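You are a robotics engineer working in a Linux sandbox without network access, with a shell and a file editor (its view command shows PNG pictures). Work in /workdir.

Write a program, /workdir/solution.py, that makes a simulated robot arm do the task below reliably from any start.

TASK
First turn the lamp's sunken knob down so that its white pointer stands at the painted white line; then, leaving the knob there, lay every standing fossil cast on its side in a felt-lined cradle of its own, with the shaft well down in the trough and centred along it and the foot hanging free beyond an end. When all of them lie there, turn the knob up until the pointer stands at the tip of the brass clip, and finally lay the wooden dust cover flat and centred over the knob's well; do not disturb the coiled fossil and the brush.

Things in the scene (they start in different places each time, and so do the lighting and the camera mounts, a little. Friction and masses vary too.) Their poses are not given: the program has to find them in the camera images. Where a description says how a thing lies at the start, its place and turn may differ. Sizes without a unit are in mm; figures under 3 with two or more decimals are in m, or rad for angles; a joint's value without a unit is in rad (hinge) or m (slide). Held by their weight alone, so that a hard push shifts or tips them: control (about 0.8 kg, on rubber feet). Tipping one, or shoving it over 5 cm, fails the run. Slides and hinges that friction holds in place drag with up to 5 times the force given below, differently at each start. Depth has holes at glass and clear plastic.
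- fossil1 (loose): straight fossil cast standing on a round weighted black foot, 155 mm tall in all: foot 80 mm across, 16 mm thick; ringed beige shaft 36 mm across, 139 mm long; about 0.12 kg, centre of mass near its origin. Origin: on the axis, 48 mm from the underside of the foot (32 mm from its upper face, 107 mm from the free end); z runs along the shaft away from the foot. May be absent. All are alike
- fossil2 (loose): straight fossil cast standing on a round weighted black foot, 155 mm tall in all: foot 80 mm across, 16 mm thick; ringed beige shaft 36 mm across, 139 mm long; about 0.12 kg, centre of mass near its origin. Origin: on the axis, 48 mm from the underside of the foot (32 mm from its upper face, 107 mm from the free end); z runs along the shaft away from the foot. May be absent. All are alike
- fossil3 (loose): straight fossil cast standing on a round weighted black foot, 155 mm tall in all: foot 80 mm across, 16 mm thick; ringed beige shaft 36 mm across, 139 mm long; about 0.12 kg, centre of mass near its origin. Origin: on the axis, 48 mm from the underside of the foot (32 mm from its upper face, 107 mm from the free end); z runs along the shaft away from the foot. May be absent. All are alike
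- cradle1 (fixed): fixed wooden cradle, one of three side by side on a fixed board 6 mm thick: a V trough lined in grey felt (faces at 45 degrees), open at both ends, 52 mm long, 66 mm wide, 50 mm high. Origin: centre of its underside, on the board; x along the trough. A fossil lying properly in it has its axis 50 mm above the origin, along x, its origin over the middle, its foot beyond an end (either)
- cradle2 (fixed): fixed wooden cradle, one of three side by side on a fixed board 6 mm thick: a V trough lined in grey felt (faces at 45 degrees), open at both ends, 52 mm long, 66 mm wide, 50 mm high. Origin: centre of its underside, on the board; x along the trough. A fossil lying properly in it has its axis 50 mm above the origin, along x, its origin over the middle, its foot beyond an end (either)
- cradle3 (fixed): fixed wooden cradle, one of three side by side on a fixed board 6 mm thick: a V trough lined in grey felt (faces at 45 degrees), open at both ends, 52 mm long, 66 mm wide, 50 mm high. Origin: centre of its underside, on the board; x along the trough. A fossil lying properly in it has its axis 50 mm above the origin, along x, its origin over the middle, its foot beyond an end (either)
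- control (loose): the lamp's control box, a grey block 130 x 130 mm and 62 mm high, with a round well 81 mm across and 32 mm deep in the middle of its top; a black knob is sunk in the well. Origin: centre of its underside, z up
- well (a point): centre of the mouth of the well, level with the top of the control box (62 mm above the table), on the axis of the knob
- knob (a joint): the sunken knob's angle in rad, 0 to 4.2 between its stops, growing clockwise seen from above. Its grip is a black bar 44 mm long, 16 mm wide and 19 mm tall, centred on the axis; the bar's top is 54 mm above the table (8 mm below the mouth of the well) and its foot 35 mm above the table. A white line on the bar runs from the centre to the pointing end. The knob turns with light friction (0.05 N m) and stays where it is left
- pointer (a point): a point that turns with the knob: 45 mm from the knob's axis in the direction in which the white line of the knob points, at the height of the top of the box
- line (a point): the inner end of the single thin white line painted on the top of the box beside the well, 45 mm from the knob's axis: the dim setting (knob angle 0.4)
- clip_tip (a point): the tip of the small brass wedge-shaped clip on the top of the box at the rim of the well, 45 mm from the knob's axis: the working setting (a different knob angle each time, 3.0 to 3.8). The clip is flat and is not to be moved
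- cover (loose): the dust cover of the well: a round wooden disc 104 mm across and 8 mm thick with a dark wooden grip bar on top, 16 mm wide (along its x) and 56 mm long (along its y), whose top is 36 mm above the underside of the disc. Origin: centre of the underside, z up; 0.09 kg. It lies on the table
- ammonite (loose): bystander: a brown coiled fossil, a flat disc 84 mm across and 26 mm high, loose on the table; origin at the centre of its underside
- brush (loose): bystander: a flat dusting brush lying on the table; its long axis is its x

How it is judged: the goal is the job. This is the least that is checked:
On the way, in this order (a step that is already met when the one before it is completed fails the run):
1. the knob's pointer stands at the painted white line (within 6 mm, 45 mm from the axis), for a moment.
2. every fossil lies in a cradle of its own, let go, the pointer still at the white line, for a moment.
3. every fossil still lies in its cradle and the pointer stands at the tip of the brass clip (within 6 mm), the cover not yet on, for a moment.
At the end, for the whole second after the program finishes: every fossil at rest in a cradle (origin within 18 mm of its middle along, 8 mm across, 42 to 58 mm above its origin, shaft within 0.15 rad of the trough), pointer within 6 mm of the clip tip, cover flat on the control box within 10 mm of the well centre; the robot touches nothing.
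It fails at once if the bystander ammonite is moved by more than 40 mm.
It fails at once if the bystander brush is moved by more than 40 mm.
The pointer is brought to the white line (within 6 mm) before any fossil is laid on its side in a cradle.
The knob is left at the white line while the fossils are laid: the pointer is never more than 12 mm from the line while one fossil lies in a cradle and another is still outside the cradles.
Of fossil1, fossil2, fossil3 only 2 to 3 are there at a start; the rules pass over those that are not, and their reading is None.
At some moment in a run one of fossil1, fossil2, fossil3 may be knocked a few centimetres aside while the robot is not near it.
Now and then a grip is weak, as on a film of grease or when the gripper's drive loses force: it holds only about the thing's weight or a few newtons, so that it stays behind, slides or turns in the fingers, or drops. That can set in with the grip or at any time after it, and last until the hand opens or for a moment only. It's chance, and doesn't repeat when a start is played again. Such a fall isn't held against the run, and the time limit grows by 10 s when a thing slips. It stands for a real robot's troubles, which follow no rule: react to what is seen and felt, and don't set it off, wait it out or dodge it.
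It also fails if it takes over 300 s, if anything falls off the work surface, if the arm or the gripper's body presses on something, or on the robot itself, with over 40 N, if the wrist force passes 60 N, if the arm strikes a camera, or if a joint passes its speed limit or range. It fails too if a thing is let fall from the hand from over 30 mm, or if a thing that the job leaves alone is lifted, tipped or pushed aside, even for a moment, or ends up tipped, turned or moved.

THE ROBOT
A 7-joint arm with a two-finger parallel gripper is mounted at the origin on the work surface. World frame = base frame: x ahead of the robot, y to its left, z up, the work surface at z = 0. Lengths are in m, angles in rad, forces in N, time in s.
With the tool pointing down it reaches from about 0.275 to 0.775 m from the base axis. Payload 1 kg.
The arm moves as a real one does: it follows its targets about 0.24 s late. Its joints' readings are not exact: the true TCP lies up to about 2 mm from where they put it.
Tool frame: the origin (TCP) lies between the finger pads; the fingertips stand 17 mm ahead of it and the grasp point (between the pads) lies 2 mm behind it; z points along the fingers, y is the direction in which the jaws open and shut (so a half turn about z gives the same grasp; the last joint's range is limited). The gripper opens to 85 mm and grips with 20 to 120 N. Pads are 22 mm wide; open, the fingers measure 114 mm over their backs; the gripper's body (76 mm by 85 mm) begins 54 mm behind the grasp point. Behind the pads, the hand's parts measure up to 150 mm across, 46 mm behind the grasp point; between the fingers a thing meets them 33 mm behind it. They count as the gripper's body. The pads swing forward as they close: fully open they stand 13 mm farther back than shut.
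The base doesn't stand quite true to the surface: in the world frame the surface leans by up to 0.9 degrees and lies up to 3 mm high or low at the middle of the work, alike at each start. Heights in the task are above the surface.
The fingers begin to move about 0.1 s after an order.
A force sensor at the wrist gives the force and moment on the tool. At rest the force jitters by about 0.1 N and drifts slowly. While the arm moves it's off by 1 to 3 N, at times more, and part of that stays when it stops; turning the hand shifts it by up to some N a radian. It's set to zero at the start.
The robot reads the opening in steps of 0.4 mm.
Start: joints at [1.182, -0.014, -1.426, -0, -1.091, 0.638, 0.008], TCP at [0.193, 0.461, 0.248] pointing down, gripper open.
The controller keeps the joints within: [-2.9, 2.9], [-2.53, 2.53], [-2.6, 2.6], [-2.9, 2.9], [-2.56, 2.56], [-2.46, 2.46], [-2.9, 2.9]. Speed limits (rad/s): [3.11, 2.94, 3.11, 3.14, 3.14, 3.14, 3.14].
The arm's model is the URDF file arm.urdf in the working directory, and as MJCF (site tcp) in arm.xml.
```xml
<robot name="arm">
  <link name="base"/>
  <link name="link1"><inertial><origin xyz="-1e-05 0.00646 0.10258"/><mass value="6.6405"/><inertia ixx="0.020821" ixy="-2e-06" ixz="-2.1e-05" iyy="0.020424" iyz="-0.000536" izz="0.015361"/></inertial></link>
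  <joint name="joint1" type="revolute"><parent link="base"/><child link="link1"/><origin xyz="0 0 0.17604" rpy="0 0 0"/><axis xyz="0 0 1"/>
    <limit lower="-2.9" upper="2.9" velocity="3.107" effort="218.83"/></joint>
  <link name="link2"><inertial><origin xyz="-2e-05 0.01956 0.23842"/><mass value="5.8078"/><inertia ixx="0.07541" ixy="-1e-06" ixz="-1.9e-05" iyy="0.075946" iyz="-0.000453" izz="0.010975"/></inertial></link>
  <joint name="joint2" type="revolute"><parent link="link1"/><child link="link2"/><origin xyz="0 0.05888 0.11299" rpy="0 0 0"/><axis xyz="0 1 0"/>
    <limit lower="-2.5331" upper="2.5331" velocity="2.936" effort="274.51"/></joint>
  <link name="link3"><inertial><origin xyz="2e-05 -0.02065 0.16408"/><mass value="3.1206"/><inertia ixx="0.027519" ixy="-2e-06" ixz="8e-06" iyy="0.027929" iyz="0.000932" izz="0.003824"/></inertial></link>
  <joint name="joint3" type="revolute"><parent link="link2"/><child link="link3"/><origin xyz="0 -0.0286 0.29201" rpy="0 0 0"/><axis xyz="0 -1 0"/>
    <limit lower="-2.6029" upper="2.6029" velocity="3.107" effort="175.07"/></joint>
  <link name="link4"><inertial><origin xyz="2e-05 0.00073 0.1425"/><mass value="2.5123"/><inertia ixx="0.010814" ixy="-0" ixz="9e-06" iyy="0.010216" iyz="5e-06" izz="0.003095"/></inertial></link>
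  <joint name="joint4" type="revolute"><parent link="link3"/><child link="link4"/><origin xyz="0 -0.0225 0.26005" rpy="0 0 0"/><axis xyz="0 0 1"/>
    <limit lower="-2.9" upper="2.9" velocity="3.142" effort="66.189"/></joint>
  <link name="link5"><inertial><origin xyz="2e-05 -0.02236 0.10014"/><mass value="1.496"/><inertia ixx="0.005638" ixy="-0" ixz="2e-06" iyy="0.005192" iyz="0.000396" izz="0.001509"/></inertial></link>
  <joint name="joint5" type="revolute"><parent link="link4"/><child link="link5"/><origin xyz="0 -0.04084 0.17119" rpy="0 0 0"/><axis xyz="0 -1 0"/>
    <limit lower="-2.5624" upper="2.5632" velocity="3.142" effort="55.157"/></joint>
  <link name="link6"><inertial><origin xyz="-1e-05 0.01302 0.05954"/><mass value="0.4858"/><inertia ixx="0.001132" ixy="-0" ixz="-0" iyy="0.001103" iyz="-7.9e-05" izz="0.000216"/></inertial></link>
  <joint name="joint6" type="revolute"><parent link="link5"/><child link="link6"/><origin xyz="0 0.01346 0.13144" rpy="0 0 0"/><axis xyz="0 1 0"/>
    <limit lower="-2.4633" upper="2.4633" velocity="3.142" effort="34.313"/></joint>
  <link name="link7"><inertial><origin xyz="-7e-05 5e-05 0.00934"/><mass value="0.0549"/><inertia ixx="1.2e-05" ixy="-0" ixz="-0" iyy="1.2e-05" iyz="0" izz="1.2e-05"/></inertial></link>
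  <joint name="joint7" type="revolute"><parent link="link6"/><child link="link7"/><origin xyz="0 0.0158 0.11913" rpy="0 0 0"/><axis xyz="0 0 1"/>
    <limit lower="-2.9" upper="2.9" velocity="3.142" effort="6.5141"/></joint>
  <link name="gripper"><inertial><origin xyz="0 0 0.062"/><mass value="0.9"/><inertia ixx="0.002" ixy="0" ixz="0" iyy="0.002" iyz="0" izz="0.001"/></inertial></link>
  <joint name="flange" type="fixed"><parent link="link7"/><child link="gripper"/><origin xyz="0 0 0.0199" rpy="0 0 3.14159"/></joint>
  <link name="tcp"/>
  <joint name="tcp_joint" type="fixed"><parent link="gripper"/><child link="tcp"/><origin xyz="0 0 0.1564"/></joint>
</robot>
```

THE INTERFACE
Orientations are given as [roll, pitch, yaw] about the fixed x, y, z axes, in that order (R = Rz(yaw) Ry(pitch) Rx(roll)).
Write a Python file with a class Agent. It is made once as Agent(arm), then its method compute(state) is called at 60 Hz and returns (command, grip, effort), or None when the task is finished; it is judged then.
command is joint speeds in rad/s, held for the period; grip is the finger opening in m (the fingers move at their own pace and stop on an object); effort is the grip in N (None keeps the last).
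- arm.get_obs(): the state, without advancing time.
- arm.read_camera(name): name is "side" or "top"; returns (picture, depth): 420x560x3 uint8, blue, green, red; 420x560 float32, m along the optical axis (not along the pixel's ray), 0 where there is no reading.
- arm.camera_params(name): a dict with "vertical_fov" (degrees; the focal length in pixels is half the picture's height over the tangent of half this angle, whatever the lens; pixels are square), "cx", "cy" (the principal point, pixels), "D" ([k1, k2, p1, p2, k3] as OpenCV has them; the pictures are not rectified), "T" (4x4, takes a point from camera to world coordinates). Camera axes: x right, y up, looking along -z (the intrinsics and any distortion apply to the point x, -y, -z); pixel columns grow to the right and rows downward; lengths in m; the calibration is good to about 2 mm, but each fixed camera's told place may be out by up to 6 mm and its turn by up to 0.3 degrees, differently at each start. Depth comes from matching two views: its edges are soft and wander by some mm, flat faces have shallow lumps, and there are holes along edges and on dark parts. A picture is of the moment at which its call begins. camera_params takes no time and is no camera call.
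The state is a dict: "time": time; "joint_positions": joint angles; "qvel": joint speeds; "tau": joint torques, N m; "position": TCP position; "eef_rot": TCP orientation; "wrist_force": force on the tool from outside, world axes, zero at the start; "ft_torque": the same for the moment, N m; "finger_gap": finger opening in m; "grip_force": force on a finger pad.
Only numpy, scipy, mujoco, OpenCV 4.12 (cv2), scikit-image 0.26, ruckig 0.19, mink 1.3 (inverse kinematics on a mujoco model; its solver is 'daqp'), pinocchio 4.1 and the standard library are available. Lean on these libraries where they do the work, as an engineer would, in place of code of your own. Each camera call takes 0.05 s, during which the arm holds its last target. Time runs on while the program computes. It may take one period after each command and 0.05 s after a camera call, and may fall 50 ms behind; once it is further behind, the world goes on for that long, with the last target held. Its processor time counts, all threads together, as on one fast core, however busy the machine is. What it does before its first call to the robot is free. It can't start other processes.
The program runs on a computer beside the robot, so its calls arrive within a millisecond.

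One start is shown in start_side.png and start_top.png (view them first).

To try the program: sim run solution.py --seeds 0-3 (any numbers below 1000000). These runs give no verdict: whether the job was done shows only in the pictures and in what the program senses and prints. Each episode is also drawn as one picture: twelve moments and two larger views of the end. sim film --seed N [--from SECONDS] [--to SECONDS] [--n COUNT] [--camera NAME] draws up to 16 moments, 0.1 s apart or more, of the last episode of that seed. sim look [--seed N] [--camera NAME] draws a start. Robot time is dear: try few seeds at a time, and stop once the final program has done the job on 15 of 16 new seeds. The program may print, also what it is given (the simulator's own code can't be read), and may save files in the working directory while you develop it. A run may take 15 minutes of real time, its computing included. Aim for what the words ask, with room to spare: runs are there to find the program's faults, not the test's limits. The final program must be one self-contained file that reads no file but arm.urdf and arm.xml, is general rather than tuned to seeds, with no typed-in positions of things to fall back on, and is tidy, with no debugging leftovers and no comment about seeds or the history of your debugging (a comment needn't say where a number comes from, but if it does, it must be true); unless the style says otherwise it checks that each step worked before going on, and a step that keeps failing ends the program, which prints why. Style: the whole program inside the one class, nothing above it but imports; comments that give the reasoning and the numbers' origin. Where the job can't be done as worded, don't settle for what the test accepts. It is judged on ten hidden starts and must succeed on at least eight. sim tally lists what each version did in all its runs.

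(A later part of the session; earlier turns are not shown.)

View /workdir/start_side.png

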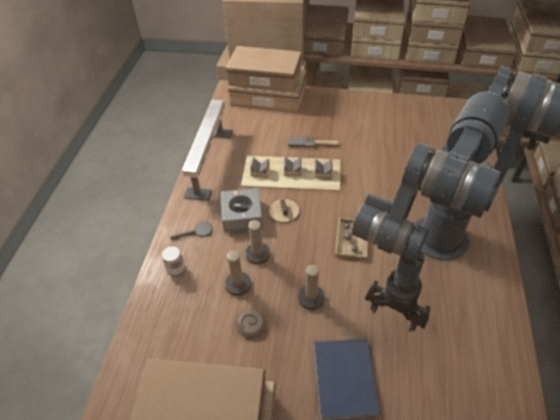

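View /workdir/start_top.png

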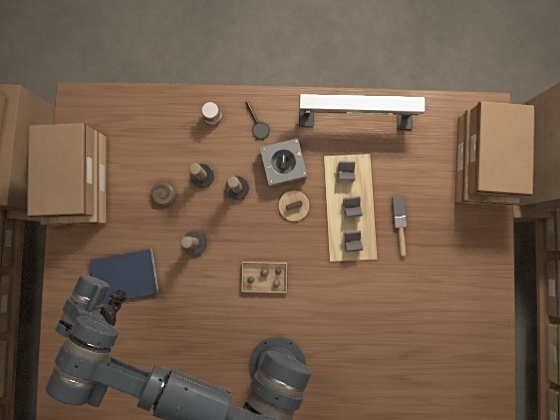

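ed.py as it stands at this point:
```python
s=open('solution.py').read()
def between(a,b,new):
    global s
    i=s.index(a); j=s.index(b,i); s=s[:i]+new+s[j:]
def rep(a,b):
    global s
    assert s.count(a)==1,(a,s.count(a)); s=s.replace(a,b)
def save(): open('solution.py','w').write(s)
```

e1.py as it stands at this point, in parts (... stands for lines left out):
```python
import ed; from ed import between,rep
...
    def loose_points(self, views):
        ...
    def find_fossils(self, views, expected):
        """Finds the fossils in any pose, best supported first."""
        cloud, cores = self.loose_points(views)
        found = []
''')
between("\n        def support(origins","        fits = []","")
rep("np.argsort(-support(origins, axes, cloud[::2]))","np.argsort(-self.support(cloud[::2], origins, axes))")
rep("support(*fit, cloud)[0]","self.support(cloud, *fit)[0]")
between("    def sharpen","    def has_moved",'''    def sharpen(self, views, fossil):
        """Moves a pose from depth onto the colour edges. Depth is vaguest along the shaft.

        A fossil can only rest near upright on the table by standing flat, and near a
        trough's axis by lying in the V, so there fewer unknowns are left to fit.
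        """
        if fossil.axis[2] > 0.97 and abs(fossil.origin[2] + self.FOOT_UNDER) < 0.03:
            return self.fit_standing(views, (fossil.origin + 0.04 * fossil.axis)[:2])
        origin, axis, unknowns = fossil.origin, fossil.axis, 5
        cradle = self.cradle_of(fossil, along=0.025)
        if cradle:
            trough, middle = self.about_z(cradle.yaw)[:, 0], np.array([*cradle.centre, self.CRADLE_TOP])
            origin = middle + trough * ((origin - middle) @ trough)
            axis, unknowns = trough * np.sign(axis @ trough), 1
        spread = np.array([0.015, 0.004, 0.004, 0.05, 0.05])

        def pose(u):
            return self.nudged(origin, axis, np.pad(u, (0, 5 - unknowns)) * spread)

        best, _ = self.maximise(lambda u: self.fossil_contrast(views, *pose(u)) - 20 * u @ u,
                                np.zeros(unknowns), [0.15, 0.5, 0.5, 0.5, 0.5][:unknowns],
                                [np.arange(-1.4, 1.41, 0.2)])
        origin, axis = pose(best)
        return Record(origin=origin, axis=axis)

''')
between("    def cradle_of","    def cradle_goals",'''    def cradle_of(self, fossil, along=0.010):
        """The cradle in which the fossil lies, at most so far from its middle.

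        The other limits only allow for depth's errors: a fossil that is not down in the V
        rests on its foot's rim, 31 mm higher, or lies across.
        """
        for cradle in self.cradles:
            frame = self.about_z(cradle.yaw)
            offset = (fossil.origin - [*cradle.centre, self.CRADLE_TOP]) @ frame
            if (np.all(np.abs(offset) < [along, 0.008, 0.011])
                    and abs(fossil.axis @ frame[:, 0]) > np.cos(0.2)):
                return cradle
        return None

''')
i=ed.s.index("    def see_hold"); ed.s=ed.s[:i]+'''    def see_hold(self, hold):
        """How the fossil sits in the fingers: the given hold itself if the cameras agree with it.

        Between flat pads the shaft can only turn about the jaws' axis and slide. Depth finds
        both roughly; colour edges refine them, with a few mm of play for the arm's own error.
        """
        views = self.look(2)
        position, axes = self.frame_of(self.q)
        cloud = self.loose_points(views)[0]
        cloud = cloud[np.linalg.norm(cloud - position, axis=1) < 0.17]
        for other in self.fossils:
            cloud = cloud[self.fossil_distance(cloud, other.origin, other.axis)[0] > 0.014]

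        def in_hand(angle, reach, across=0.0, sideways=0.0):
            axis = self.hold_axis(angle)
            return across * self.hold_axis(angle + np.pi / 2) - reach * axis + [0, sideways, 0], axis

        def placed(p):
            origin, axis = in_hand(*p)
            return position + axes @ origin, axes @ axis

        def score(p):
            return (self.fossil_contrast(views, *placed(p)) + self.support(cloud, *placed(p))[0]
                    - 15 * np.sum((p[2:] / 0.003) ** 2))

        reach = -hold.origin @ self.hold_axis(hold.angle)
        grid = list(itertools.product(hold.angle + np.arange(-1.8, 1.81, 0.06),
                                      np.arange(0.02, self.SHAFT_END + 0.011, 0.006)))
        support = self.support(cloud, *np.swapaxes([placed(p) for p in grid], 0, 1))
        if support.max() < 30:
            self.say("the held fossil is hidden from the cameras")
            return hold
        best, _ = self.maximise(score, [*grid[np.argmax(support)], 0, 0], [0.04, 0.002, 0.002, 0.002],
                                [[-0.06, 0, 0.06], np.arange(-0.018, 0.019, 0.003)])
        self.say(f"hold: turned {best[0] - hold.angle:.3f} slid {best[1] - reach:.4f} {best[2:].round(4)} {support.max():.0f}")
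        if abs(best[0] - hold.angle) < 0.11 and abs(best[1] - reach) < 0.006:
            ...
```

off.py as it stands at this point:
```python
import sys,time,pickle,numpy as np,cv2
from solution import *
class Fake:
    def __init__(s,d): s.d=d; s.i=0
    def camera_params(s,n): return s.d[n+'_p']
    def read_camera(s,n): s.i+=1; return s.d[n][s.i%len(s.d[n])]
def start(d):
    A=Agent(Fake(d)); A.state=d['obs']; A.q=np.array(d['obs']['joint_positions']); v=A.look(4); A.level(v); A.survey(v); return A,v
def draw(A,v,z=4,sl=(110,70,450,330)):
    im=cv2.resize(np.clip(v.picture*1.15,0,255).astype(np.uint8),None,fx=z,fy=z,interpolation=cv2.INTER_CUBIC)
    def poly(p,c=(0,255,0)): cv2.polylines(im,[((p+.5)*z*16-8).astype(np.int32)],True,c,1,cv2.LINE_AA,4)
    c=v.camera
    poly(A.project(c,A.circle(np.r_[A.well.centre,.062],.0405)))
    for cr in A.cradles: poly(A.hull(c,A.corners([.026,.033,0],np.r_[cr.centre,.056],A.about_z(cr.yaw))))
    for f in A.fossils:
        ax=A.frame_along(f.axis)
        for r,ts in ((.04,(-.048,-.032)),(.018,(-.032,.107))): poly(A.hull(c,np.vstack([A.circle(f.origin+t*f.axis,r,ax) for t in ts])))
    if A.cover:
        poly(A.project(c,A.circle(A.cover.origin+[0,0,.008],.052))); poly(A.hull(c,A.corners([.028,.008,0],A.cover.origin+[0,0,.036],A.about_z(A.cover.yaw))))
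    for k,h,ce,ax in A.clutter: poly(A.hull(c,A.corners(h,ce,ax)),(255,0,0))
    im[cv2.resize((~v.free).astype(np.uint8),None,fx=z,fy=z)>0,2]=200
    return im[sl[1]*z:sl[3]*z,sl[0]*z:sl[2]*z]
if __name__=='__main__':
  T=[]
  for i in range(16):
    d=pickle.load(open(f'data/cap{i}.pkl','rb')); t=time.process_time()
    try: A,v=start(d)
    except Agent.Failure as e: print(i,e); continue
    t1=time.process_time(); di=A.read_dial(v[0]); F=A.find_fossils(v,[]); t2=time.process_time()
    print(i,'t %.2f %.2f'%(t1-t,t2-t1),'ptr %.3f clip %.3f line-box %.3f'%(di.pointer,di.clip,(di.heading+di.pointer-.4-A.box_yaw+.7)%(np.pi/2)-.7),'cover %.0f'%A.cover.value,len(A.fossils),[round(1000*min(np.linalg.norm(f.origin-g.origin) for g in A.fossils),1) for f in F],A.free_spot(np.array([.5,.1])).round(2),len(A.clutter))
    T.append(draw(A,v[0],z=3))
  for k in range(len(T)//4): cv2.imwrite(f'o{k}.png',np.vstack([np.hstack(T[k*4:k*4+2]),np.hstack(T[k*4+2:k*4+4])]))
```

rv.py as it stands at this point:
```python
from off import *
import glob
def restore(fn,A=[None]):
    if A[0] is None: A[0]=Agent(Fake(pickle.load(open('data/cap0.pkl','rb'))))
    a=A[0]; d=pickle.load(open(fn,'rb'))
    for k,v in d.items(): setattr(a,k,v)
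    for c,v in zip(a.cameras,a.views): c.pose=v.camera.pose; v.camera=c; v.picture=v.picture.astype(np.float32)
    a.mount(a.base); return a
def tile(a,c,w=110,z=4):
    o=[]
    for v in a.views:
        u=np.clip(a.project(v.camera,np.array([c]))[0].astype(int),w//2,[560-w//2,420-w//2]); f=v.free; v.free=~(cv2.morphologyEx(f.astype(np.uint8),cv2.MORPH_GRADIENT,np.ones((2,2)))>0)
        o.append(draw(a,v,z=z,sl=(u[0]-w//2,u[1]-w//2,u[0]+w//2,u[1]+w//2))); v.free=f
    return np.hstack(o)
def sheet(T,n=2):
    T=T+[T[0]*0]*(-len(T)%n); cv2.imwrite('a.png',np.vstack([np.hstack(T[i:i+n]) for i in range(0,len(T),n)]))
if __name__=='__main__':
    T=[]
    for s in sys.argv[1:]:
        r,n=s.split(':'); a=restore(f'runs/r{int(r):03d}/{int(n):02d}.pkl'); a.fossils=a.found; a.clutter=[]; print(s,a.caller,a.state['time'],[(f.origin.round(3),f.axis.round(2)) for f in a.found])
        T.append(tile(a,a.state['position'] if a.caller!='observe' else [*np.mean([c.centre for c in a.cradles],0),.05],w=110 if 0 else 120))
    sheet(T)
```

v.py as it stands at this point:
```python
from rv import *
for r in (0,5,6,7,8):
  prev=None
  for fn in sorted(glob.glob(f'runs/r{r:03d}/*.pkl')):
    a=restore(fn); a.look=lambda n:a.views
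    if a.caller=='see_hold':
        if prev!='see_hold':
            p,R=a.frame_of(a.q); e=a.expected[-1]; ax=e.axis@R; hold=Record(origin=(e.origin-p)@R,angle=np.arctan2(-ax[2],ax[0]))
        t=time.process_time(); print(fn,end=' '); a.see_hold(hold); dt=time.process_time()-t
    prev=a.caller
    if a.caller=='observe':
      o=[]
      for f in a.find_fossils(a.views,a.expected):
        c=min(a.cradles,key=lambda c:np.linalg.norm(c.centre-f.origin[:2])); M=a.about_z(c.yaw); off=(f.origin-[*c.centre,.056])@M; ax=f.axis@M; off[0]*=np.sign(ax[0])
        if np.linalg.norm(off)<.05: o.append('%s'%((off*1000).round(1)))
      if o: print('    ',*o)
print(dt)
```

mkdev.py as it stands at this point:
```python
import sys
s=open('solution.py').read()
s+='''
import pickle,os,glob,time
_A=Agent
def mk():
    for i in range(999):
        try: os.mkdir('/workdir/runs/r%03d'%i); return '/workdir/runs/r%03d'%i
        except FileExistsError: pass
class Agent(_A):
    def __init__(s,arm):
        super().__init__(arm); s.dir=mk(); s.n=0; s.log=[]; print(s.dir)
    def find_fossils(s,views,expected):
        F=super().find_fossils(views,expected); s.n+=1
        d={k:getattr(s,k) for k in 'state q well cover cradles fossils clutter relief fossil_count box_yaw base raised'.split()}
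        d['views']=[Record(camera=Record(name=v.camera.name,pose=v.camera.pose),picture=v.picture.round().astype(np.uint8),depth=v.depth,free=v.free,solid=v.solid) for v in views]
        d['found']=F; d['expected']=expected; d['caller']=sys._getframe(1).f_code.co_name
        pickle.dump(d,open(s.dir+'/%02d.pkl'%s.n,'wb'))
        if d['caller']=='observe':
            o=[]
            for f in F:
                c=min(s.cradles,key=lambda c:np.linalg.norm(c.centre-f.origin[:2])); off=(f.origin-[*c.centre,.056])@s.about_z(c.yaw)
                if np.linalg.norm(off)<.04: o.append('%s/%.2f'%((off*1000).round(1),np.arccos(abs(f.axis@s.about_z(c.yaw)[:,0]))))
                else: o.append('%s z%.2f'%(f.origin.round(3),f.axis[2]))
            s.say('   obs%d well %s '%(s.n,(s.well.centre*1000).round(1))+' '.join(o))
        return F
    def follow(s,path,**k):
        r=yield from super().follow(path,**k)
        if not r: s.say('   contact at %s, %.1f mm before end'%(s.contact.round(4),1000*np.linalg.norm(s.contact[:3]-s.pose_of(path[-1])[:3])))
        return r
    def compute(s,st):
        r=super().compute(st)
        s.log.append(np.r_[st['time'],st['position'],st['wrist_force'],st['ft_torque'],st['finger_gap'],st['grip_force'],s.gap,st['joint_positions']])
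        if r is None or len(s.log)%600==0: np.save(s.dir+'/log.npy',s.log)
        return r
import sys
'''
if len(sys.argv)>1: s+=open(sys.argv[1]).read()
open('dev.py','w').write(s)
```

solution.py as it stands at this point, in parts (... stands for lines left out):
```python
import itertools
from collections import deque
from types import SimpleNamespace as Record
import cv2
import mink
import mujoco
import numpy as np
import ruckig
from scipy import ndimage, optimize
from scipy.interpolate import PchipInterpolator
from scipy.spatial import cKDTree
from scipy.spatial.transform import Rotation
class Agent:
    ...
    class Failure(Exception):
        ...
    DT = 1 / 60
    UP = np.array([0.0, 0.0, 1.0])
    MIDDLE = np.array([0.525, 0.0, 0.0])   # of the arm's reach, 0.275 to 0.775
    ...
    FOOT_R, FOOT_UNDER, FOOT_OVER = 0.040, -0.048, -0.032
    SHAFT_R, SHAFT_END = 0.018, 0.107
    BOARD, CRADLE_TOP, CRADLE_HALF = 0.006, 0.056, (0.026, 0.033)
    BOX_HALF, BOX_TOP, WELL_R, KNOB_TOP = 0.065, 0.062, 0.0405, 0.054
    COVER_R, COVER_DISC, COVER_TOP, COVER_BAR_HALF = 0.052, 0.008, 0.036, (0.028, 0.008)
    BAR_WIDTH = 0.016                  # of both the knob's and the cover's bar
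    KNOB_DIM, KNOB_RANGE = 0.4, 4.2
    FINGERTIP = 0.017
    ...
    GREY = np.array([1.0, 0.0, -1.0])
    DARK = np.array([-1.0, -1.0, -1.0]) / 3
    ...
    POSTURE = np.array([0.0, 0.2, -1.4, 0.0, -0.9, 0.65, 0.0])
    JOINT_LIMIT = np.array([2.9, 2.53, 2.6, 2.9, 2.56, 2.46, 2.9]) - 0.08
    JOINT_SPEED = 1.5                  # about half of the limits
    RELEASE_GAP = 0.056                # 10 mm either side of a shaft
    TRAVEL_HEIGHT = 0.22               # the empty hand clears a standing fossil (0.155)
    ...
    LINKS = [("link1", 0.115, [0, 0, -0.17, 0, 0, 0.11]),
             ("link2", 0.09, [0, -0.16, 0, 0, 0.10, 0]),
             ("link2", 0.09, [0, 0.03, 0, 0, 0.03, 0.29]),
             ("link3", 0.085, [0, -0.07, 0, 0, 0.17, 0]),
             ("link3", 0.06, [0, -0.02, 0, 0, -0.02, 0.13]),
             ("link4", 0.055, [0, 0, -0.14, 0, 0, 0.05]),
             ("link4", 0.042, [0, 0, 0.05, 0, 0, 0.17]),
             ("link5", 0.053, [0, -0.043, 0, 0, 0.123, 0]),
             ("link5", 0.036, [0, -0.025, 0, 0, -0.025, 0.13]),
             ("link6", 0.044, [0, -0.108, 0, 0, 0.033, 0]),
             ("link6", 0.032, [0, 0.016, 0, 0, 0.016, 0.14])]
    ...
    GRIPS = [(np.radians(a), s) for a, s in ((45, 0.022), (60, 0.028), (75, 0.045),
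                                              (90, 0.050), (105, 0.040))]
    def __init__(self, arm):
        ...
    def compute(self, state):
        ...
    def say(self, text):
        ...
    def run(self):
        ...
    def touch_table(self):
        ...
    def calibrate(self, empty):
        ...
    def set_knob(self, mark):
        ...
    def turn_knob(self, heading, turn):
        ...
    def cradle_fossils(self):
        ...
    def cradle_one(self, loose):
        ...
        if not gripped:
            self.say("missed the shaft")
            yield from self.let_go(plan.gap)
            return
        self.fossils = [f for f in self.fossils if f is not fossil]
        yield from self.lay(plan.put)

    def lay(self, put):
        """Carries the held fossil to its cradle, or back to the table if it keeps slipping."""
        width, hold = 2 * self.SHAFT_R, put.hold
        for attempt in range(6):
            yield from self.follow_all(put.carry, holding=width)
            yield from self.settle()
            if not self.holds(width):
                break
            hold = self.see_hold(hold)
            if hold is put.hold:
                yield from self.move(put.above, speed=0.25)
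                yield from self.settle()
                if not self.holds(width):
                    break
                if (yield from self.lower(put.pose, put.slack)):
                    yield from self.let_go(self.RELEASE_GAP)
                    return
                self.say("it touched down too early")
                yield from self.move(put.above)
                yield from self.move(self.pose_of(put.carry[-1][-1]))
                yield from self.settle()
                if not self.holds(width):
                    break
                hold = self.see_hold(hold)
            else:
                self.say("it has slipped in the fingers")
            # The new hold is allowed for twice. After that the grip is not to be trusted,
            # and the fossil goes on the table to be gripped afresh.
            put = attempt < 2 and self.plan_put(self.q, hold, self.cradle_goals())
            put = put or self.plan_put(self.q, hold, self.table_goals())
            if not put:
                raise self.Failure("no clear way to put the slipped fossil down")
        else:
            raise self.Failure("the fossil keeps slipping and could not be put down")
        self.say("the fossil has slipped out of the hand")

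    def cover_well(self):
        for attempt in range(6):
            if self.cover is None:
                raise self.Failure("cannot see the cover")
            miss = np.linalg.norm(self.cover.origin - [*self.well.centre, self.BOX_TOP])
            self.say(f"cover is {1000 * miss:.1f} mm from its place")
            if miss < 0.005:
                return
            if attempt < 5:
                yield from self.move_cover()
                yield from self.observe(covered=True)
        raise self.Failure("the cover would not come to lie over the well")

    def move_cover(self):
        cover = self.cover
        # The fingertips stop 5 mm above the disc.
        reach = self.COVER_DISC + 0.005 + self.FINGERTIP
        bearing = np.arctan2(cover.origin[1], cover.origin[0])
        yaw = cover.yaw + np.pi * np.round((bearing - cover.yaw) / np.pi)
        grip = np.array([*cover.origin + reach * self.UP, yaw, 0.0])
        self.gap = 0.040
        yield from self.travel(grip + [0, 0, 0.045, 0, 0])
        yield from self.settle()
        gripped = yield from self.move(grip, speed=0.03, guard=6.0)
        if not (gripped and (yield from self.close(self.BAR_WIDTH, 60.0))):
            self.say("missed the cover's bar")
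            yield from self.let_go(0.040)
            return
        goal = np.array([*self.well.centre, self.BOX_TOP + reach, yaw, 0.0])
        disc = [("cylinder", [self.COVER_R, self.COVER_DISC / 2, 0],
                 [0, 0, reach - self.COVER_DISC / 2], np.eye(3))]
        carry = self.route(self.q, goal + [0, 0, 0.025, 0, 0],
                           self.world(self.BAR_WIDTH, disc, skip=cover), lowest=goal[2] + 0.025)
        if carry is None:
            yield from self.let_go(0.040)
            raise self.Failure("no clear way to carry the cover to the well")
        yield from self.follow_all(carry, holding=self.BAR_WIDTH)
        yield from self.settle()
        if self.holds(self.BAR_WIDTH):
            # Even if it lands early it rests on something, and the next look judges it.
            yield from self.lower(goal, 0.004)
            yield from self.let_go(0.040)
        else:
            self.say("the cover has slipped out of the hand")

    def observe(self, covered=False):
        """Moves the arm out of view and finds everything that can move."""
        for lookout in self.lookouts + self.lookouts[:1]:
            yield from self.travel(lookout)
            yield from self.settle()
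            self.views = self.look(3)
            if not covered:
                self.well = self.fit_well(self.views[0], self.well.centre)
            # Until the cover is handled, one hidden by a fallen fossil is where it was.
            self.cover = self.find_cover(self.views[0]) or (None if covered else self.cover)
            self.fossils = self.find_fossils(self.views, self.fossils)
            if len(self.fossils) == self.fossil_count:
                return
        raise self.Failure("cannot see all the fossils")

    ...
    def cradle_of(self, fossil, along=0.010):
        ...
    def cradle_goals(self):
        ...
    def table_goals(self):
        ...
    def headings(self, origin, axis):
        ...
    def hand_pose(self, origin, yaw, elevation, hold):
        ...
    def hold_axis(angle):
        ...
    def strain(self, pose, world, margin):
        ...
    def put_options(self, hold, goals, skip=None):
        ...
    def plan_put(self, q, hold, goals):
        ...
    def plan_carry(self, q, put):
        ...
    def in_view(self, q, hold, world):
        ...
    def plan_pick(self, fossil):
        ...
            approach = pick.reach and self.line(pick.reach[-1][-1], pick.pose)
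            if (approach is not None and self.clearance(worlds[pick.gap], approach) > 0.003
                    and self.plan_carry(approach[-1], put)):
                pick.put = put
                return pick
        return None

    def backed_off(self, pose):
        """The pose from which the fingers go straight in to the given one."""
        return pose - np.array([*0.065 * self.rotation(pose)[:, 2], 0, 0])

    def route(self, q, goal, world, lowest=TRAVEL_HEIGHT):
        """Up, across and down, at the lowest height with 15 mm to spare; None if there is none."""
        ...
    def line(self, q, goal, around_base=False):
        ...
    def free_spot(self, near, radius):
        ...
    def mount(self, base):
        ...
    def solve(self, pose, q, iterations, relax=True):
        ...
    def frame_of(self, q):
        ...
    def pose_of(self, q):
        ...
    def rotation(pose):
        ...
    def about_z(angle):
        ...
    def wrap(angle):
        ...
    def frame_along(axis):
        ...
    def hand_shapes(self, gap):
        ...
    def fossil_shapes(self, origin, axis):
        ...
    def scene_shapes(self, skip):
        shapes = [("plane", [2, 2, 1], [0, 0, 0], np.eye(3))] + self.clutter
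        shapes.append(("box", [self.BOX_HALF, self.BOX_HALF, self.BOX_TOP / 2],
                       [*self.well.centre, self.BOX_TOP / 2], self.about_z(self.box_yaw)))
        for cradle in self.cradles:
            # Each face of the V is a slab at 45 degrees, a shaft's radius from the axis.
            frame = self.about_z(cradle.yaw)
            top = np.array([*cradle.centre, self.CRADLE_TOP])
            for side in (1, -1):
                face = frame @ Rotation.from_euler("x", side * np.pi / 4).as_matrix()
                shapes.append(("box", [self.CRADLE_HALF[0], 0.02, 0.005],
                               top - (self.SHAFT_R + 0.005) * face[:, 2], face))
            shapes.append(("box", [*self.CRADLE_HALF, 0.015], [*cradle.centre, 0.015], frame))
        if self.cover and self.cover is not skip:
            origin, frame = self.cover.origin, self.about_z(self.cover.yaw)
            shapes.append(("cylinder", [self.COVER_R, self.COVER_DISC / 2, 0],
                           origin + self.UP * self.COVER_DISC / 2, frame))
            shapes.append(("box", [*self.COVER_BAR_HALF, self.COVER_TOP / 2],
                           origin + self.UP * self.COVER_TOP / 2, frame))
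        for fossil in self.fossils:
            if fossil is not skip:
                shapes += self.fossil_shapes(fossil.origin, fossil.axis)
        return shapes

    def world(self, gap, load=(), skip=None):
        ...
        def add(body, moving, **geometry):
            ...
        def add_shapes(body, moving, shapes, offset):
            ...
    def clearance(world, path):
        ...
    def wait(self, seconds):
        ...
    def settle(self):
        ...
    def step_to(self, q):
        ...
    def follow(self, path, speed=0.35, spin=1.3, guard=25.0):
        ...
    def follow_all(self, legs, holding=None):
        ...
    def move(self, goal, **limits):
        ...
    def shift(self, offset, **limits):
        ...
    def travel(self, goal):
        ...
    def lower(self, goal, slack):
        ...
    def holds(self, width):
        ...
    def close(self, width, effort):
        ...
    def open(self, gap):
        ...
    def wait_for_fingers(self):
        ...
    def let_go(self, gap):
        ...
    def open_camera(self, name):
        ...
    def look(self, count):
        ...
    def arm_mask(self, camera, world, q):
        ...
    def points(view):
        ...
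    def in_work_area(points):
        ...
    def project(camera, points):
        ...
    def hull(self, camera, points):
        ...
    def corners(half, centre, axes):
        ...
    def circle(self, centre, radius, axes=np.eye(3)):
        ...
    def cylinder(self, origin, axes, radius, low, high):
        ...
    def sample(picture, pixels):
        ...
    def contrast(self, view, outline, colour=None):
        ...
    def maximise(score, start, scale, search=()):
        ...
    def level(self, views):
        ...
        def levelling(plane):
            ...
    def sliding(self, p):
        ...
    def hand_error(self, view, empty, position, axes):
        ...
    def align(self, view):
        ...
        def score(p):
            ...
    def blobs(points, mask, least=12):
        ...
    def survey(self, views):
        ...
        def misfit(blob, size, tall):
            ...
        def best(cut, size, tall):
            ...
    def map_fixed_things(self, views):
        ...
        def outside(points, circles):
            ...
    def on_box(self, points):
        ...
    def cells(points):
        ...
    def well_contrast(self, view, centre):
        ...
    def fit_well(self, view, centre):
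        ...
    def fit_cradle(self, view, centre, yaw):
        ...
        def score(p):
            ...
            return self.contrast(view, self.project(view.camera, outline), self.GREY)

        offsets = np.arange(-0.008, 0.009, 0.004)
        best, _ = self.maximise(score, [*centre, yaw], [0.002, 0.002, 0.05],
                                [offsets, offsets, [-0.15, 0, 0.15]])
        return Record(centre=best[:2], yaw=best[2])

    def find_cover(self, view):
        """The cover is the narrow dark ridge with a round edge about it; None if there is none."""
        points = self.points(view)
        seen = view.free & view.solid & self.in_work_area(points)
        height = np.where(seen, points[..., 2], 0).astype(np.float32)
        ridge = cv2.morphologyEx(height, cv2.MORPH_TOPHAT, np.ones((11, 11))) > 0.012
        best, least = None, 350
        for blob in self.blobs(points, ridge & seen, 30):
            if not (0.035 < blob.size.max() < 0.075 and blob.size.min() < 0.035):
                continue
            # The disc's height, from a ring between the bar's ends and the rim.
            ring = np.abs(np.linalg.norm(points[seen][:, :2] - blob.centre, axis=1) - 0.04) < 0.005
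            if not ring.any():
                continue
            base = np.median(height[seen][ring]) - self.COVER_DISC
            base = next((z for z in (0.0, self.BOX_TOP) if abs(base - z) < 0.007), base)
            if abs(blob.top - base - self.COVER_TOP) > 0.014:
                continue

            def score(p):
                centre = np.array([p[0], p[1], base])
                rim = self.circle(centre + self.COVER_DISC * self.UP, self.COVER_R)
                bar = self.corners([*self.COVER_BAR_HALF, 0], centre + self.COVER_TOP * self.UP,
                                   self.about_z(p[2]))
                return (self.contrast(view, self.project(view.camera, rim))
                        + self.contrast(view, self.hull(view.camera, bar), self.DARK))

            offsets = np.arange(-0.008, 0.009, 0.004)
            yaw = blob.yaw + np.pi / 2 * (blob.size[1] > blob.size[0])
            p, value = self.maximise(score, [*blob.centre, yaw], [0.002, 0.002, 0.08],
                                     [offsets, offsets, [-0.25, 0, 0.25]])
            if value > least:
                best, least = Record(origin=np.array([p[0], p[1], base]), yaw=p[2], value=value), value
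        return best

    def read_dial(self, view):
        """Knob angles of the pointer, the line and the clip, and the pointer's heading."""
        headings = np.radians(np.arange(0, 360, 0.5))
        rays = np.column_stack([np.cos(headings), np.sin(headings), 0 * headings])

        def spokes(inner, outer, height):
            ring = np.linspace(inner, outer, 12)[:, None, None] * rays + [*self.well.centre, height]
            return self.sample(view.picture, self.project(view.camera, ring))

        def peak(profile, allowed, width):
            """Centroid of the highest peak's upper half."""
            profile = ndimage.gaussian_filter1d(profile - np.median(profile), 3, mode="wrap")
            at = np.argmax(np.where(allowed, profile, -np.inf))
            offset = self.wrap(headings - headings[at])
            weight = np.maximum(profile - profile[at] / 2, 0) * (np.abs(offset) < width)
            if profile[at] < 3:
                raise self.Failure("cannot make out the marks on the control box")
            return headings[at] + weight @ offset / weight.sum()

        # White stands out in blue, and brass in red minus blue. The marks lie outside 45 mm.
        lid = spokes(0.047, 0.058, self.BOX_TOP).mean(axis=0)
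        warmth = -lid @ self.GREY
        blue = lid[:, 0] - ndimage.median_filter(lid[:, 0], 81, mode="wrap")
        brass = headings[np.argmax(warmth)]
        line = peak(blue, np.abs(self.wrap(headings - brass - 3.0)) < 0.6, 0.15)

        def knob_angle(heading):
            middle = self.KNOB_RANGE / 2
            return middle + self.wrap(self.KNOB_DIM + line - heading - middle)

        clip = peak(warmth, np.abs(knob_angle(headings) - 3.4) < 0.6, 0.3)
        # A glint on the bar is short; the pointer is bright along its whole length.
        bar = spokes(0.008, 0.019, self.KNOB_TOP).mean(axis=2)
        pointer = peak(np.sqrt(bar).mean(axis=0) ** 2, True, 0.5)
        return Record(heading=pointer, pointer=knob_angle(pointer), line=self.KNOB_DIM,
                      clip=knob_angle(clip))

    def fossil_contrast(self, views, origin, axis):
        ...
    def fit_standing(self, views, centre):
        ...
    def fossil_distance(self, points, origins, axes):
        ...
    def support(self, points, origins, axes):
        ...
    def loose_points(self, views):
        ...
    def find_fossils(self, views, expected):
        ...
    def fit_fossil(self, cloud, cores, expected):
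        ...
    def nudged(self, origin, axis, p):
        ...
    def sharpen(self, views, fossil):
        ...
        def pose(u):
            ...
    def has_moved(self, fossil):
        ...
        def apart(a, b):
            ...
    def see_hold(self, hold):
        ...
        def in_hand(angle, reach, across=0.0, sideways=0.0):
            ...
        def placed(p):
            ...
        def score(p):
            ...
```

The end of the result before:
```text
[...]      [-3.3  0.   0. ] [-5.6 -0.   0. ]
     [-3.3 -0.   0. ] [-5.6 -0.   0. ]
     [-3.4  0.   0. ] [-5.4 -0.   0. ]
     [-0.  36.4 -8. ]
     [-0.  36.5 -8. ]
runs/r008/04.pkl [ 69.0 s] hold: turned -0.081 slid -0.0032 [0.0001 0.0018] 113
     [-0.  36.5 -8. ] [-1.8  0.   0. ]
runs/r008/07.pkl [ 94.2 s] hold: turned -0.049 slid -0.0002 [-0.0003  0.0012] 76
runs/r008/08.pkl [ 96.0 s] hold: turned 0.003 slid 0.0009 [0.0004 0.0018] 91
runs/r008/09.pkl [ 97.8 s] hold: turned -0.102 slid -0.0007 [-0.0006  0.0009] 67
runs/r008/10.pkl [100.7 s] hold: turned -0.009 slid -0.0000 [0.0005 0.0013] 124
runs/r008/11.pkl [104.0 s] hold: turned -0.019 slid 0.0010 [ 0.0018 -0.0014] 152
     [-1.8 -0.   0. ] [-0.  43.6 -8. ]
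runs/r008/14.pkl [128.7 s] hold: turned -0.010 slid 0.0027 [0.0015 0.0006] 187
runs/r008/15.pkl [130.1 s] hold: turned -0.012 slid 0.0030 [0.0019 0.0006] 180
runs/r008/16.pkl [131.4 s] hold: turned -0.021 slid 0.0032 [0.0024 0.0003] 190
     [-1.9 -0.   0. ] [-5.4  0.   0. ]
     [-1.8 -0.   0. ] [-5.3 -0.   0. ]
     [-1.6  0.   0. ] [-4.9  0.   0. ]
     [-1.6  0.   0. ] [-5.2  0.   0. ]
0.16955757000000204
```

```bash
cd /workdir; cat > e1.py <<'E'
import ed; from ed import between,rep
rep("abs(best[0] - hold.angle) < 0.11 and abs(best[1] - reach) < 0.006","abs(best[0] - hold.angle) < 0.15 and abs(best[1] - reach) < 0.007")
rep('''            self.say("the held fossil is hidden from the cameras")
            return hold
''','''            return None
''')
rep("""with a few mm of play for the arm's own error.
""","""with a few mm of play for the arm's own error.
        None if the fossil cannot be seen.
""")
between("    def lay(","    def cover_well",'''    def lay(self, put):
        """Carries the held fossil to its cradle, or back to the table if it keeps slipping."""
        width, hold = 2 * self.SHAFT_R, put.hold
        for attempt in range(6):
            yield from self.follow_all(put.carry, holding=width)
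            hold = yield from self.check_hold(hold)
            if hold is put.hold:
                yield from self.move(put.above, speed=0.25)
                yield from self.settle()
                if not self.holds(width):
                    break
                if (yield from self.lower(put.pose, put.slack)):
                    yield from self.let_go(self.RELEASE_GAP)
                    return
                self.say("it touched down too early")
                yield from self.move(put.above)
                yield from self.move(self.pose_of(put.carry[-1][-1]))
                hold = yield from self.check_hold(hold)
            if hold is None:
                break
            # A changed hold is allowed for twice. After that the grip is not to be trusted,
            # and the fossil goes on the table to be gripped afresh.
            put = attempt < 2 and self.plan_put(self.q, hold, self.cradle_goals())
            put = put or self.plan_put(self.q, hold, self.table_goals())
            if not put:
                raise self.Failure("no clear way to put the slipped fossil down")
        else:
            raise self.Failure("the fossil keeps slipping and could not be put down")
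        self.say("the fossil has slipped out of the hand")

    def check_hold(self, hold):
        """The hold as it is now (the given one if unchanged); None if the fossil is gone."""
        for side_on in (False, True):
            if side_on:
                # It has swung in behind the hand, so the side camera gets it in profile.
                yaw = np.pi * np.round(self.pose_of(self.q)[3] / np.pi)
                yield from self.travel(np.array([*self.MIDDLE[:2], 0.32, np.clip(yaw, -2.6, 2.6), 0.0]))
            yield from self.settle()
            if not self.holds(2 * self.SHAFT_R):
                return None
            seen = self.see_hold(hold)
            if seen is not None:
                if seen is not hold:
                    self.say("the fossil has slipped in the fingers")
                return Record(**vars(seen)) if side_on else seen
        raise self.Failure("cannot see the fossil in the hand")

''')
between("        cover = self.cover\n        # The fingertips","        disc = [(",'''        cover = self.cover
        # The fingertips stop 5 mm above the disc.
        reach = self.COVER_DISC + 0.005 + self.FINGERTIP
        # The jaws close across the bar, or on its ends if a fallen cover leans sideways.
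        leans = np.abs(cover.axes[2, :2])
        jaws = 0 if leans[1] > max(leans[0], 0.2) else 1
        width = 2 * self.COVER_BAR_HALF[jaws]
        gap = width + 0.026
        bearing = np.arctan2(cover.origin[1], cover.origin[0])
        yaw = np.arctan2(cover.axes[0, jaws], -cover.axes[1, jaws])
        yaw += np.pi * np.round((bearing - yaw) / np.pi)
        normal = cover.axes[:, 2]
        grip = np.array([*cover.origin + reach * normal, yaw,
                         np.arctan2(-normal @ self.about_z(yaw)[:, 0], normal[2])])
        self.gap = gap
        yield from self.travel(self.backed_off(grip, 0.04))
        yield from self.settle()
        yield from self.move(grip, speed=0.03, guard=6.0)
        if not (yield from self.close(width, 60.0)):
            self.say("missed the cover's bar")
            yield from self.let_go(gap)
            return
        goal = np.array([*self.well.centre, self.BOX_TOP + reach, yaw, 0.0])
''')
between("        carry = self.route(self.q, goal + [0, 0, 0.025","    def observe",'''        carry = self.route(self.q, goal + [0, 0, 0.025, 0, 0], self.world(width, disc, skip=cover),
                           lowest=max(goal[2], grip[2]) + 0.025)
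        if carry is None:
            yield from self.let_go(gap)
            raise self.Failure("no clear way to carry the cover to the well")
        yield from self.follow_all(carry, holding=width)
        yield from self.settle()
        if self.holds(width):
            # A cover that has slid down the fingers lands early; the next look judges it.
            yield from self.lower(goal, 0.005)
            yield from self.let_go(gap)
        else:
            self.say("the cover has slipped out of the hand")

''')
rep("            if miss < 0.005:","            if miss < 0.005 and self.cover.axes[2, 2] > 0.99:")
between("    def backed_off","    def route",'''    def backed_off(self, pose, distance=0.065):
        """The pose from which the fingers go straight in to the given one."""
        return pose - np.array([*distance * self.rotation(pose)[:, 2], 0, 0])

''')
between("            origin, frame = self.cover.origin, self.about_z","        for fossil in self.fossils:\n            if fossil is not skip",'''            origin, axes = self.cover.origin, self.cover.axes
            shapes.append(("cylinder", [self.COVER_R, self.COVER_DISC / 2, 0],
                           origin + axes[:, 2] * self.COVER_DISC / 2, axes))
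            shapes.append(("box", [*self.COVER_BAR_HALF, self.COVER_TOP / 2],
                           origin + axes[:, 2] * self.COVER_TOP / 2, axes))
''')
between("    def find_cover","    def read_dial",'''    def find_cover(self, view):
        """The cover is the narrow dark ridge with a round edge about it; None if there is none."""
        points = self.points(view)
        seen = view.free & view.solid & self.in_work_area(points)
        height = np.where(seen, points[..., 2], 0).astype(np.float32)
        ridge = cv2.morphologyEx(height, cv2.MORPH_TOPHAT, np.ones((11, 11))) > 0.012
        beside = points[seen & ~ndimage.binary_dilation(ridge, iterations=2)]
        fits = [self.fit_cover(view, blob, beside) for blob in self.blobs(points, ridge & seen, 30)
                if 0.03 < blob.size.max() < 0.075 and blob.size.min() < 0.04]
        # The cover's edges score over 1000, and other ridges under 600.
        return max((fit for fit in fits if fit and fit.contrast > 700),
                   key=lambda fit: fit.contrast, default=None)

    def fit_cover(self, view, blob, beside):
        """Fits the cover to a ridge. The points beside it give the disc's height and slope."""
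        crest = blob.points[blob.points[:, 2] > np.median(blob.points[:, 2])].mean(axis=0)
        disc = beside[np.linalg.norm(beside[:, :2] - blob.centre, axis=1) < 0.043]
        if len(disc) < 50:
            return None
        terms = np.column_stack([disc[:, :2] - blob.centre, np.ones(len(disc))])
        plane = optimize.least_squares(lambda p: terms @ p - disc[:, 2], [0, 0, np.median(disc[:, 2])],
                                       loss="cauchy", f_scale=0.003).x
        normal = np.array([-plane[0], -plane[1], 1]) / np.hypot(1, np.hypot(*plane[:2]))
        rise = (crest - [*blob.centre, plane[2]]) @ normal + self.COVER_DISC
        if abs(rise - self.COVER_TOP) > 0.015:
            return None
        origin = blob.points.mean(axis=0)
        origin = origin - normal * ((origin - [*blob.centre, plane[2]]) @ normal + self.COVER_DISC)
        # Nearly level on the table or the box is flat on it.
        for surface in (0.0, self.BOX_TOP):
            if normal[2] > 0.985 and abs(origin[2] - surface) < 0.007:
                origin[2], normal = surface, self.UP
        slope = Rotation.align_vectors(normal, self.UP)[0].as_matrix()

        def score(p):
            centre, axes = np.array([p[0], p[1], origin[2]]), slope @ self.about_z(p[2])
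            rim = self.circle(centre + self.COVER_DISC * normal, self.COVER_R, axes)
            bar = self.corners([*self.COVER_BAR_HALF, 0], centre + self.COVER_TOP * normal, axes)
            return (self.contrast(view, self.project(view.camera, rim))
                    + self.contrast(view, self.hull(view.camera, bar), self.DARK))

        offsets = np.arange(-0.008, 0.009, 0.004)
        yaw = blob.yaw + np.pi / 2 * (blob.size[1] > blob.size[0])
        p, contrast = self.maximise(score, [*origin[:2], yaw], [0.002, 0.002, 0.08],
                                    [offsets, offsets, [-0.25, 0, 0.25]])
        return Record(origin=np.array([p[0], p[1], origin[2]]), axes=slope @ self.about_z(p[2]),
                      contrast=contrast)

''')
ed.save()
E
python3 e1.py; python3 - <<'E'
s=open('off.py').read()
s=s.replace("poly(A.project(c,A.circle(A.cover.origin+[0,0,.008],.052))); poly(A.hull(c,A.corners([.028,.008,0],A.cover.origin+[0,0,.036],A.about_z(A.cover.yaw))))","M=A.cover.axes; poly(A.project(c,A.circle(A.cover.origin+M[:,2]*.008,.052,M))); poly(A.hull(c,A.corners([.028,.008,0],A.cover.origin+M[:,2]*.036,M)))").replace("A.cover.value","A.cover.contrast").replace("np.array([.5,.1]))","np.array([.5,.1]),.1)")
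open('off.py','w').write(s)
s=open('rv.py').read()
s=s.replace("    a.mount(a.base)","    if a.cover and not hasattr(a.cover,'axes'): a.cover.axes=a.about_z(a.cover.yaw)\n    a.mount(a.base)")
open('rv.py','w').write(s)
E
cat > v.py <<'E'
from rv import *
def t(a,v):
    fits=[]; f=a.fit_cover; a.fit_cover=lambda *k:(fits.append(f(*k)),fits[-1])[1]; c=a.find_cover(v); del a.fit_cover
    return sorted([round(x.contrast) for x in fits if x]), c and (c.origin.round(3),c.axes[2,2].round(3))
for i in range(16):
    A,v=start(pickle.load(open(f'data/cap{i}.pkl','rb'))); print(i,*t(A,v[0]))
for r in (0,5,6,7,8):
  for fn in sorted(glob.glob(f'runs/r{r:03d}/*.pkl'))[-2:]:
    a=restore(fn); print(fn,*t(a,a.views[0]))
E
python3 v.py
cat > hook.py <<'E'
_B=Agent
class Agent(_B):
    """fault injection: first fossil is laid on the table, second is loosened, cover is left leaning"""
    nl=0; nc=0
    def lay(s,put):
        s.nl+=1
        if s.nl==1:
            g=s.table_goals()[1:]; s.random.shuffle(g)
            for k in g:
                p=s.plan_put(s.q,put.hold,[k])
                if p: put=p; s.say('HOOK lying'); break
        if s.nl==3:
            yield from s.follow_all(put.carry); put.carry=[np.array([s.q,s.q])]; s.say('HOOK loosen')
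            s.gap=s.state['finger_gap']+.0012; yield from s.wait(.3); s.gap=0; yield from s.wait(.5)
        yield from super().lay(put)
    def lower(s,goal,slack):
        if s.holds(.016) and s.nc==0:
            s.nc=1; s.say('HOOK cover'); n=min((s.about_z(s.box_yaw+k*np.pi/2)[:,0] for k in range(4)),key=lambda n:n[0]-.5*n[1])
            goal=goal+[*n[:2]*.072,0,0,0]; yield from s.move(goal+[0,0,.025,0,0])
        return (yield from super().lower(goal,slack))
E
python3 mkdev.py hook.py;  time sim run dev.py --seeds 5-7 | grep -v "contact at"
```

```text
0 [268, 400, 401, 421, 438, 458, 472, 544, 614, 1184] (array([ 0.489, -0.029,  0.   ]), np.float64(1.0))
1 [438, 460, 471, 503, 506, 520, 617, 1258] (array([0.497, 0.129, 0.   ]), np.float64(1.0))
2 [268, 426, 445, 463, 485, 487, 505, 610, 619, 1313] (array([ 0.47 , -0.006,  0.   ]), np.float64(1.0))
3 [384, 409, 410, 419, 451, 469, 516, 615, 1363] (array([0.431, 0.072, 0.   ]), np.float64(1.0))
4 [344, 421, 431, 463, 491, 547, 573, 587, 1212] (array([0.427, 0.026, 0.   ]), np.float64(1.0))
5 [383, 423, 443, 464, 507, 543, 817, 1558] (array([ 0.578, -0.047,  0.   ]), np.float64(1.0))
6 [338, 383, 462, 489, 527, 527, 620, 694, 1507] (array([0.432, 0.057, 0.   ]), np.float64(1.0))
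7 [462, 501, 508, 509, 542, 553, 1446] (array([ 0.474, -0.037,  0.   ]), np.float64(1.0))
8 [379, 453, 469, 498, 513, 539, 596, 1267] (array([0.507, 0.071, 0.   ]), np.float64(1.0))
9 [279, 299, 317, 317, 317, 431, 440, 533, 1281] (array([0.459, 0.126, 0.   ]), np.float64(1.0))
10 [312, 387, 396, 402, 412, 417, 442, 482, 485, 501, 1143] (array([0.431, 0.123, 0.   ]), np.float64(1.0))
11 [264, 270, 371, 442, 485, 490, 499, 500, 570, 598, 1509] (array([0.422, 0.095, 0.   ]), np.float64(1.0))
12 [416, 464, 563, 607, 627, 686, 711, 1196] (array([ 0.488, -0.07 ,  0.   ]), np.float64(1.0))
13 [378, 397, 407, 409, 436, 461, 464, 588, 1126] (array([ 0.462, -0.01 ,  0.   ]), np.float64(1.0))
14 [349, 439, 478, 484, 519, 537, 576, 647, 1095] (array([ 0.486, -0.067,  0.   ]), np.float64(1.0))
15 [395, 473, 504, 530, 531, 1201] (array([ 0.551, -0.055,  0.   ]), np.float64(1.0))
runs/r000/16.pkl [269, 407, 466, 532, 558, 560, 631, 1191] (array([ 0.486, -0.028,  0.   ]), np.float64(1.0))
runs/r000/17.pkl [285, 286, 403, 1080] (array([0.655, 0.015, 0.062]), np.float64(1.0))
runs/r005/08.pkl [437, 454, 475, 493, 549, 640, 1554] (array([ 0.579, -0.04 ,  0.   ]), np.float64(1.0))
runs/r005/09.pkl [420, 448, 471, 550, 1433] (array([0.607, 0.158, 0.062]), np.float64(1.0))
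runs/r006/17.pkl [271, 426, 469, 552, 573, 647, 1302] (array([ 0.465, -0.004,  0.   ]), np.float64(1.0))
runs/r006/18.pkl [392, 468, 593, 627, 637, 1152] (array([0.618, 0.096, 0.062]), np.float64(1.0))
runs/r007/08.pkl [274, 446, 467, 1209] (array([0.433, 0.03 , 0.   ]), np.float64(1.0))
runs/r007/09.pkl [279, 429, 444, 1101] (array([0.575, 0.099, 0.062]), np.float64(1.0))
runs/r008/19.pkl [537, 542, 625, 637, 1312] (array([0.504, 0.122, 0.   ]), np.float64(1.0))
runs/r008/20.pkl [525, 549, 591, 619, 742, 1182] (array([0.678, 0.07 , 0.062]), np.float64(1.0))
seed 5: ran (196.02 s, 5.67 s of it while the program computed)
  peaks (forces smoothed over 0.04 s; joint_speed as a share of its limit): {'wrist_N': 22.71, 'joint_speed': 0.47}
  printed:
    /workdir/runs/r009
    [  8.1 s] table felt -3.4 mm from where it was seen
    [ 23.7 s] top camera was 3.4 mm out, misfit 0.6 mm
    [ 23.7 s] 2 fossils, well at [0.621 0.025]
    [ 23.7 s] pointer is 78.7 mm from the line
    [ 41.1 s]    obs1 well [620.3  29. ] [0.547 0.345 0.048] z1.00 [0.397 0.263 0.048] z1.00
    [ 41.1 s] pointer is 2.7 mm from the line
    [ 41.1 s] taking the fossil at [0.397 0.263 0.048], axis [0. 0. 1.]
    [ 49.8 s] HOOK lying
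    [ 53.6 s] hold: turned -0.118 slid 0.0004 [-0.0019  0.0012] 203
    [ 65.9 s]    obs3 well [620.3  29. ] [0.433 0.304 0.031] z-0.17 [0.547 0.345 0.048] z1.00
    [ 65.9 s] taking the fossil at [0.433 0.304 0.031], axis [-0.95 -0.26 -0.17]
    [ 78.0 s] hold: turned -0.036 slid 0.0000 [-0.0009 -0.0018] 129
    [ 90.9 s]    obs5 well [620.3  29. ] [0.547 0.345 0.048] z1.00 [-7.2 -0.   0. ]/0.00
    [ 90.9 s] taking the fossil at [0.547 0.345 0.048], axis [0. 0. 1.]
    [101.8 s] HOOK loosen
    [103.0 s] hold: turned 1.778 slid 0.0198 [-0.0002  0.0007] 101
    [103.0 s] the fossil has slipped in the fingers
    [105.8 s] hold: turned -0.005 slid -0.0038 [0.0008 0.0031] 147
    [118.5 s]    obs7 well [620.3  29. ] [-7.3 -0.   0. ]/0.00 [-1.6  0.   0. ]/0.00
    [118.5 s] pointer is 119.8 mm from the clip
    [137.4 s]    obs8 well [620.4  28.4] [-7.5 -0.   0. ]/0.00 [-1.7 -0.   0. ]/0.00
    [137.4 s] pointer is 0.5 mm from the clip
    [137.4 s] cover is 202.4 mm from its place
    [148.0 s] HOOK cover
    [158.0 s]    obs9 well [620.4  28.4] [-1.5  0.   0. ]/0.00 [-7.3  0.   0. ]/0.00
    [158.0 s] cover is 82.2 mm from its place
    [175.7 s]    obs10 well [620.4  28.4] [-7.3 -0.   0. ]/0.00 [-1.7  0.   0. ]/0.00
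    [175.7 s] cover is 6.0 mm from its place
    [194.2 s]    obs11 well [620.4  28.4] [-7.3 -0.   0. ]/0.00 [-1.6  0.   0. ]/0.00
    [194.2 s] cover is 2.4 mm from its place
    [194.2 s] done
seed 6: ran (158.0 s, 4.57 s of it while the program computed)
  peaks (forces smoothed over 0.04 s; joint_speed as a share of its limit): {'wrist_N': 18.27, 'joint_speed': 0.46}
  printed:
    /workdir/runs/r010
    [  8.2 s] table felt -2.4 mm from where it was seen
    [ 23.9 s] top camera was 6.5 mm out, misfit 0.6 mm
    [ 23.9 s] 2 fossils, well at [ 0.657 -0.042]
    [ 23.9 s] pointer is 96.0 mm from the line
    [ 41.9 s]    obs1 well [658.  -40.5] [0.441 0.385 0.048] z1.00 [0.689 0.252 0.048] z1.00
    [ 41.9 s] pointer is 2.0 mm from the line
    [ 41.9 s] taking the fossil at [0.689 0.252 0.048], axis [0. 0. 1.]
    [ 54.6 s] hold: turned 0.033 slid 0.0011 [-0.     -0.0022] 144
    [ 67.1 s]    obs3 well [658.  -40.7] [0.441 0.385 0.048] z1.00 [-3.4  0.   0. ]/0.00
    [ 67.1 s] taking the fossil at [0.441 0.385 0.048], axis [0. 0. 1.]
    [ 80.8 s] hold: turned -0.231 slid 0.0013 [0.0007 0.001 ] 116
    [ 80.8 s] the fossil has slipped in the fingers
    [ 82.7 s] hold: turned -0.044 slid -0.0038 [-0.001   0.0016] 132
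    [ 95.3 s]    obs5 well [658.  -40.7] [-4.1 -0.   0. ]/0.00 [-3.7 -0.   0. ]/0.00
    [ 95.3 s] pointer is 128.0 mm from the clip
    [114.7 s]    obs6 well [657.9 -40.7] [-5.7  0.   0. ]/0.00 [-3.6 -0.   0. ]/0.00
    [114.7 s] pointer is 1.6 mm from the clip
    [114.7 s] cover is 267.7 mm from its place
    [125.7 s] HOOK cover
    [135.9 s]    obs7 well [657.9 -40.7] [-4.1  0.   0. ]/0.00 [-3.6 -0.   0. ]/0.00
    [135.9 s] cover is 146.3 mm from its place
    [156.1 s]    obs8 well [657.9 -40.7] [-4.2 -0.   0. ]/0.00 [-3.6 -0.   0. ]/0.00
    [156.1 s] cover is 1.9 mm from its place
    [156.1 s] done
seed 7: ran (198.62 s, 6.62 s of it while the program computed)
  peaks (forces smoothed over 0.04 s; joint_speed as a share of its limit): {'wrist_N': 21.35, 'joint_speed': 0.46}
  printed:
    /workdir/runs/r011
    [  8.4 s] table felt -3.6 mm from where it was seen
    [ 24.1 s] top camera was 4.3 mm out, misfit 0.7 mm
    [ 24.1 s] 2 fossils, well at [ 0.617 -0.071]
    [ 24.1 s] pointer is 67.7 mm from the line
    [ 41.3 s]    obs1 well [618.3 -68.7] [0.547 0.23  0.048] z1.00 [0.319 0.299 0.048] z1.00
    [ 41.3 s] pointer is 0.8 mm from the line
    [ 41.3 s] taking the fossil at [0.547 0.23  0.048], axis [0. 0. 1.]
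    [ 50.6 s] HOOK lying
    [ 54.7 s] hold: turned 0.012 slid 0.0030 [0.0033 0.0011] 181
    [ 67.3 s]    obs3 well [618.3 -68.7] [0.592 0.222 0.033] z-0.19 [0.319 0.299 0.048] z1.00
    [ 67.3 s] taking the fossil at [0.592 0.222 0.033], axis [-0.98  0.04 -0.19]
    [ 79.7 s] hold: turned -0.388 slid -0.0025 [0.0004 0.0012] 78
    [ 79.7 s] the fossil has slipped in the fingers
    [ 81.2 s] hold: turned -0.053 slid -0.0039 [-0.0009  0.0013] 86
    [ 93.5 s]    obs5 well [618.3 -68.7] [0.319 0.299 0.048] z1.00 [7. 0. 0.]/0.00
    [ 93.5 s] taking the fossil at [0.319 0.299 0.048], axis [0. 0. 1.]
    [105.2 s] HOOK loosen
    [106.4 s] the fossil has slipped out of the hand
    [110.4 s]    obs7 well [618.3 -68.7] [7.1 0.  0. ]/0.00 [0.323 0.303 0.048] z1.00
    [110.4 s] taking the fossil at [0.323 0.303 0.048], axis [0. 0. 1.]
    [123.7 s] hold: turned -0.113 slid -0.0031 [0.0005 0.0017] 86
    [135.5 s]    obs9 well [618.3 -68.7] [ 3.4 -0.   0. ]/0.00 [ 7.1 -0.   0. ]/0.00
    [135.5 s] pointer is 145.4 mm from the clip
    [155.9 s]    obs10 well [618.4 -68.7] [ 3.5 -0.   0. ]/0.00 [7.2 0.  0. ]/0.00
    [155.9 s] pointer is 0.2 mm from the clip
    [155.9 s] cover is 234.1 mm from its place
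    [166.5 s] HOOK cover
    [176.6 s]    obs11 well [618.4 -68.7] [3.5 0.  0. ]/0.00 [7. 0. 0.]/0.00
    [176.6 s] cover is 139.5 mm from its place
    [196.7 s]    obs12 well [618.4 -68.7] [3.6 0.  0. ]/0.00 [ 7. -0.  0.]/0.00
    [196.7 s] cover is 1.4 mm from its place
    [196.7 s] done
seed 5 drawn, picture: /workdir/pics/film_31_5.png
seed 6 drawn, picture: /workdir/pics/film_31_6.png
seed 7 drawn, picture: /workdir/pics/film_31_7.png
3 run

real	2m56.495s
user	0m0.029s
sys	0m0.000s
```

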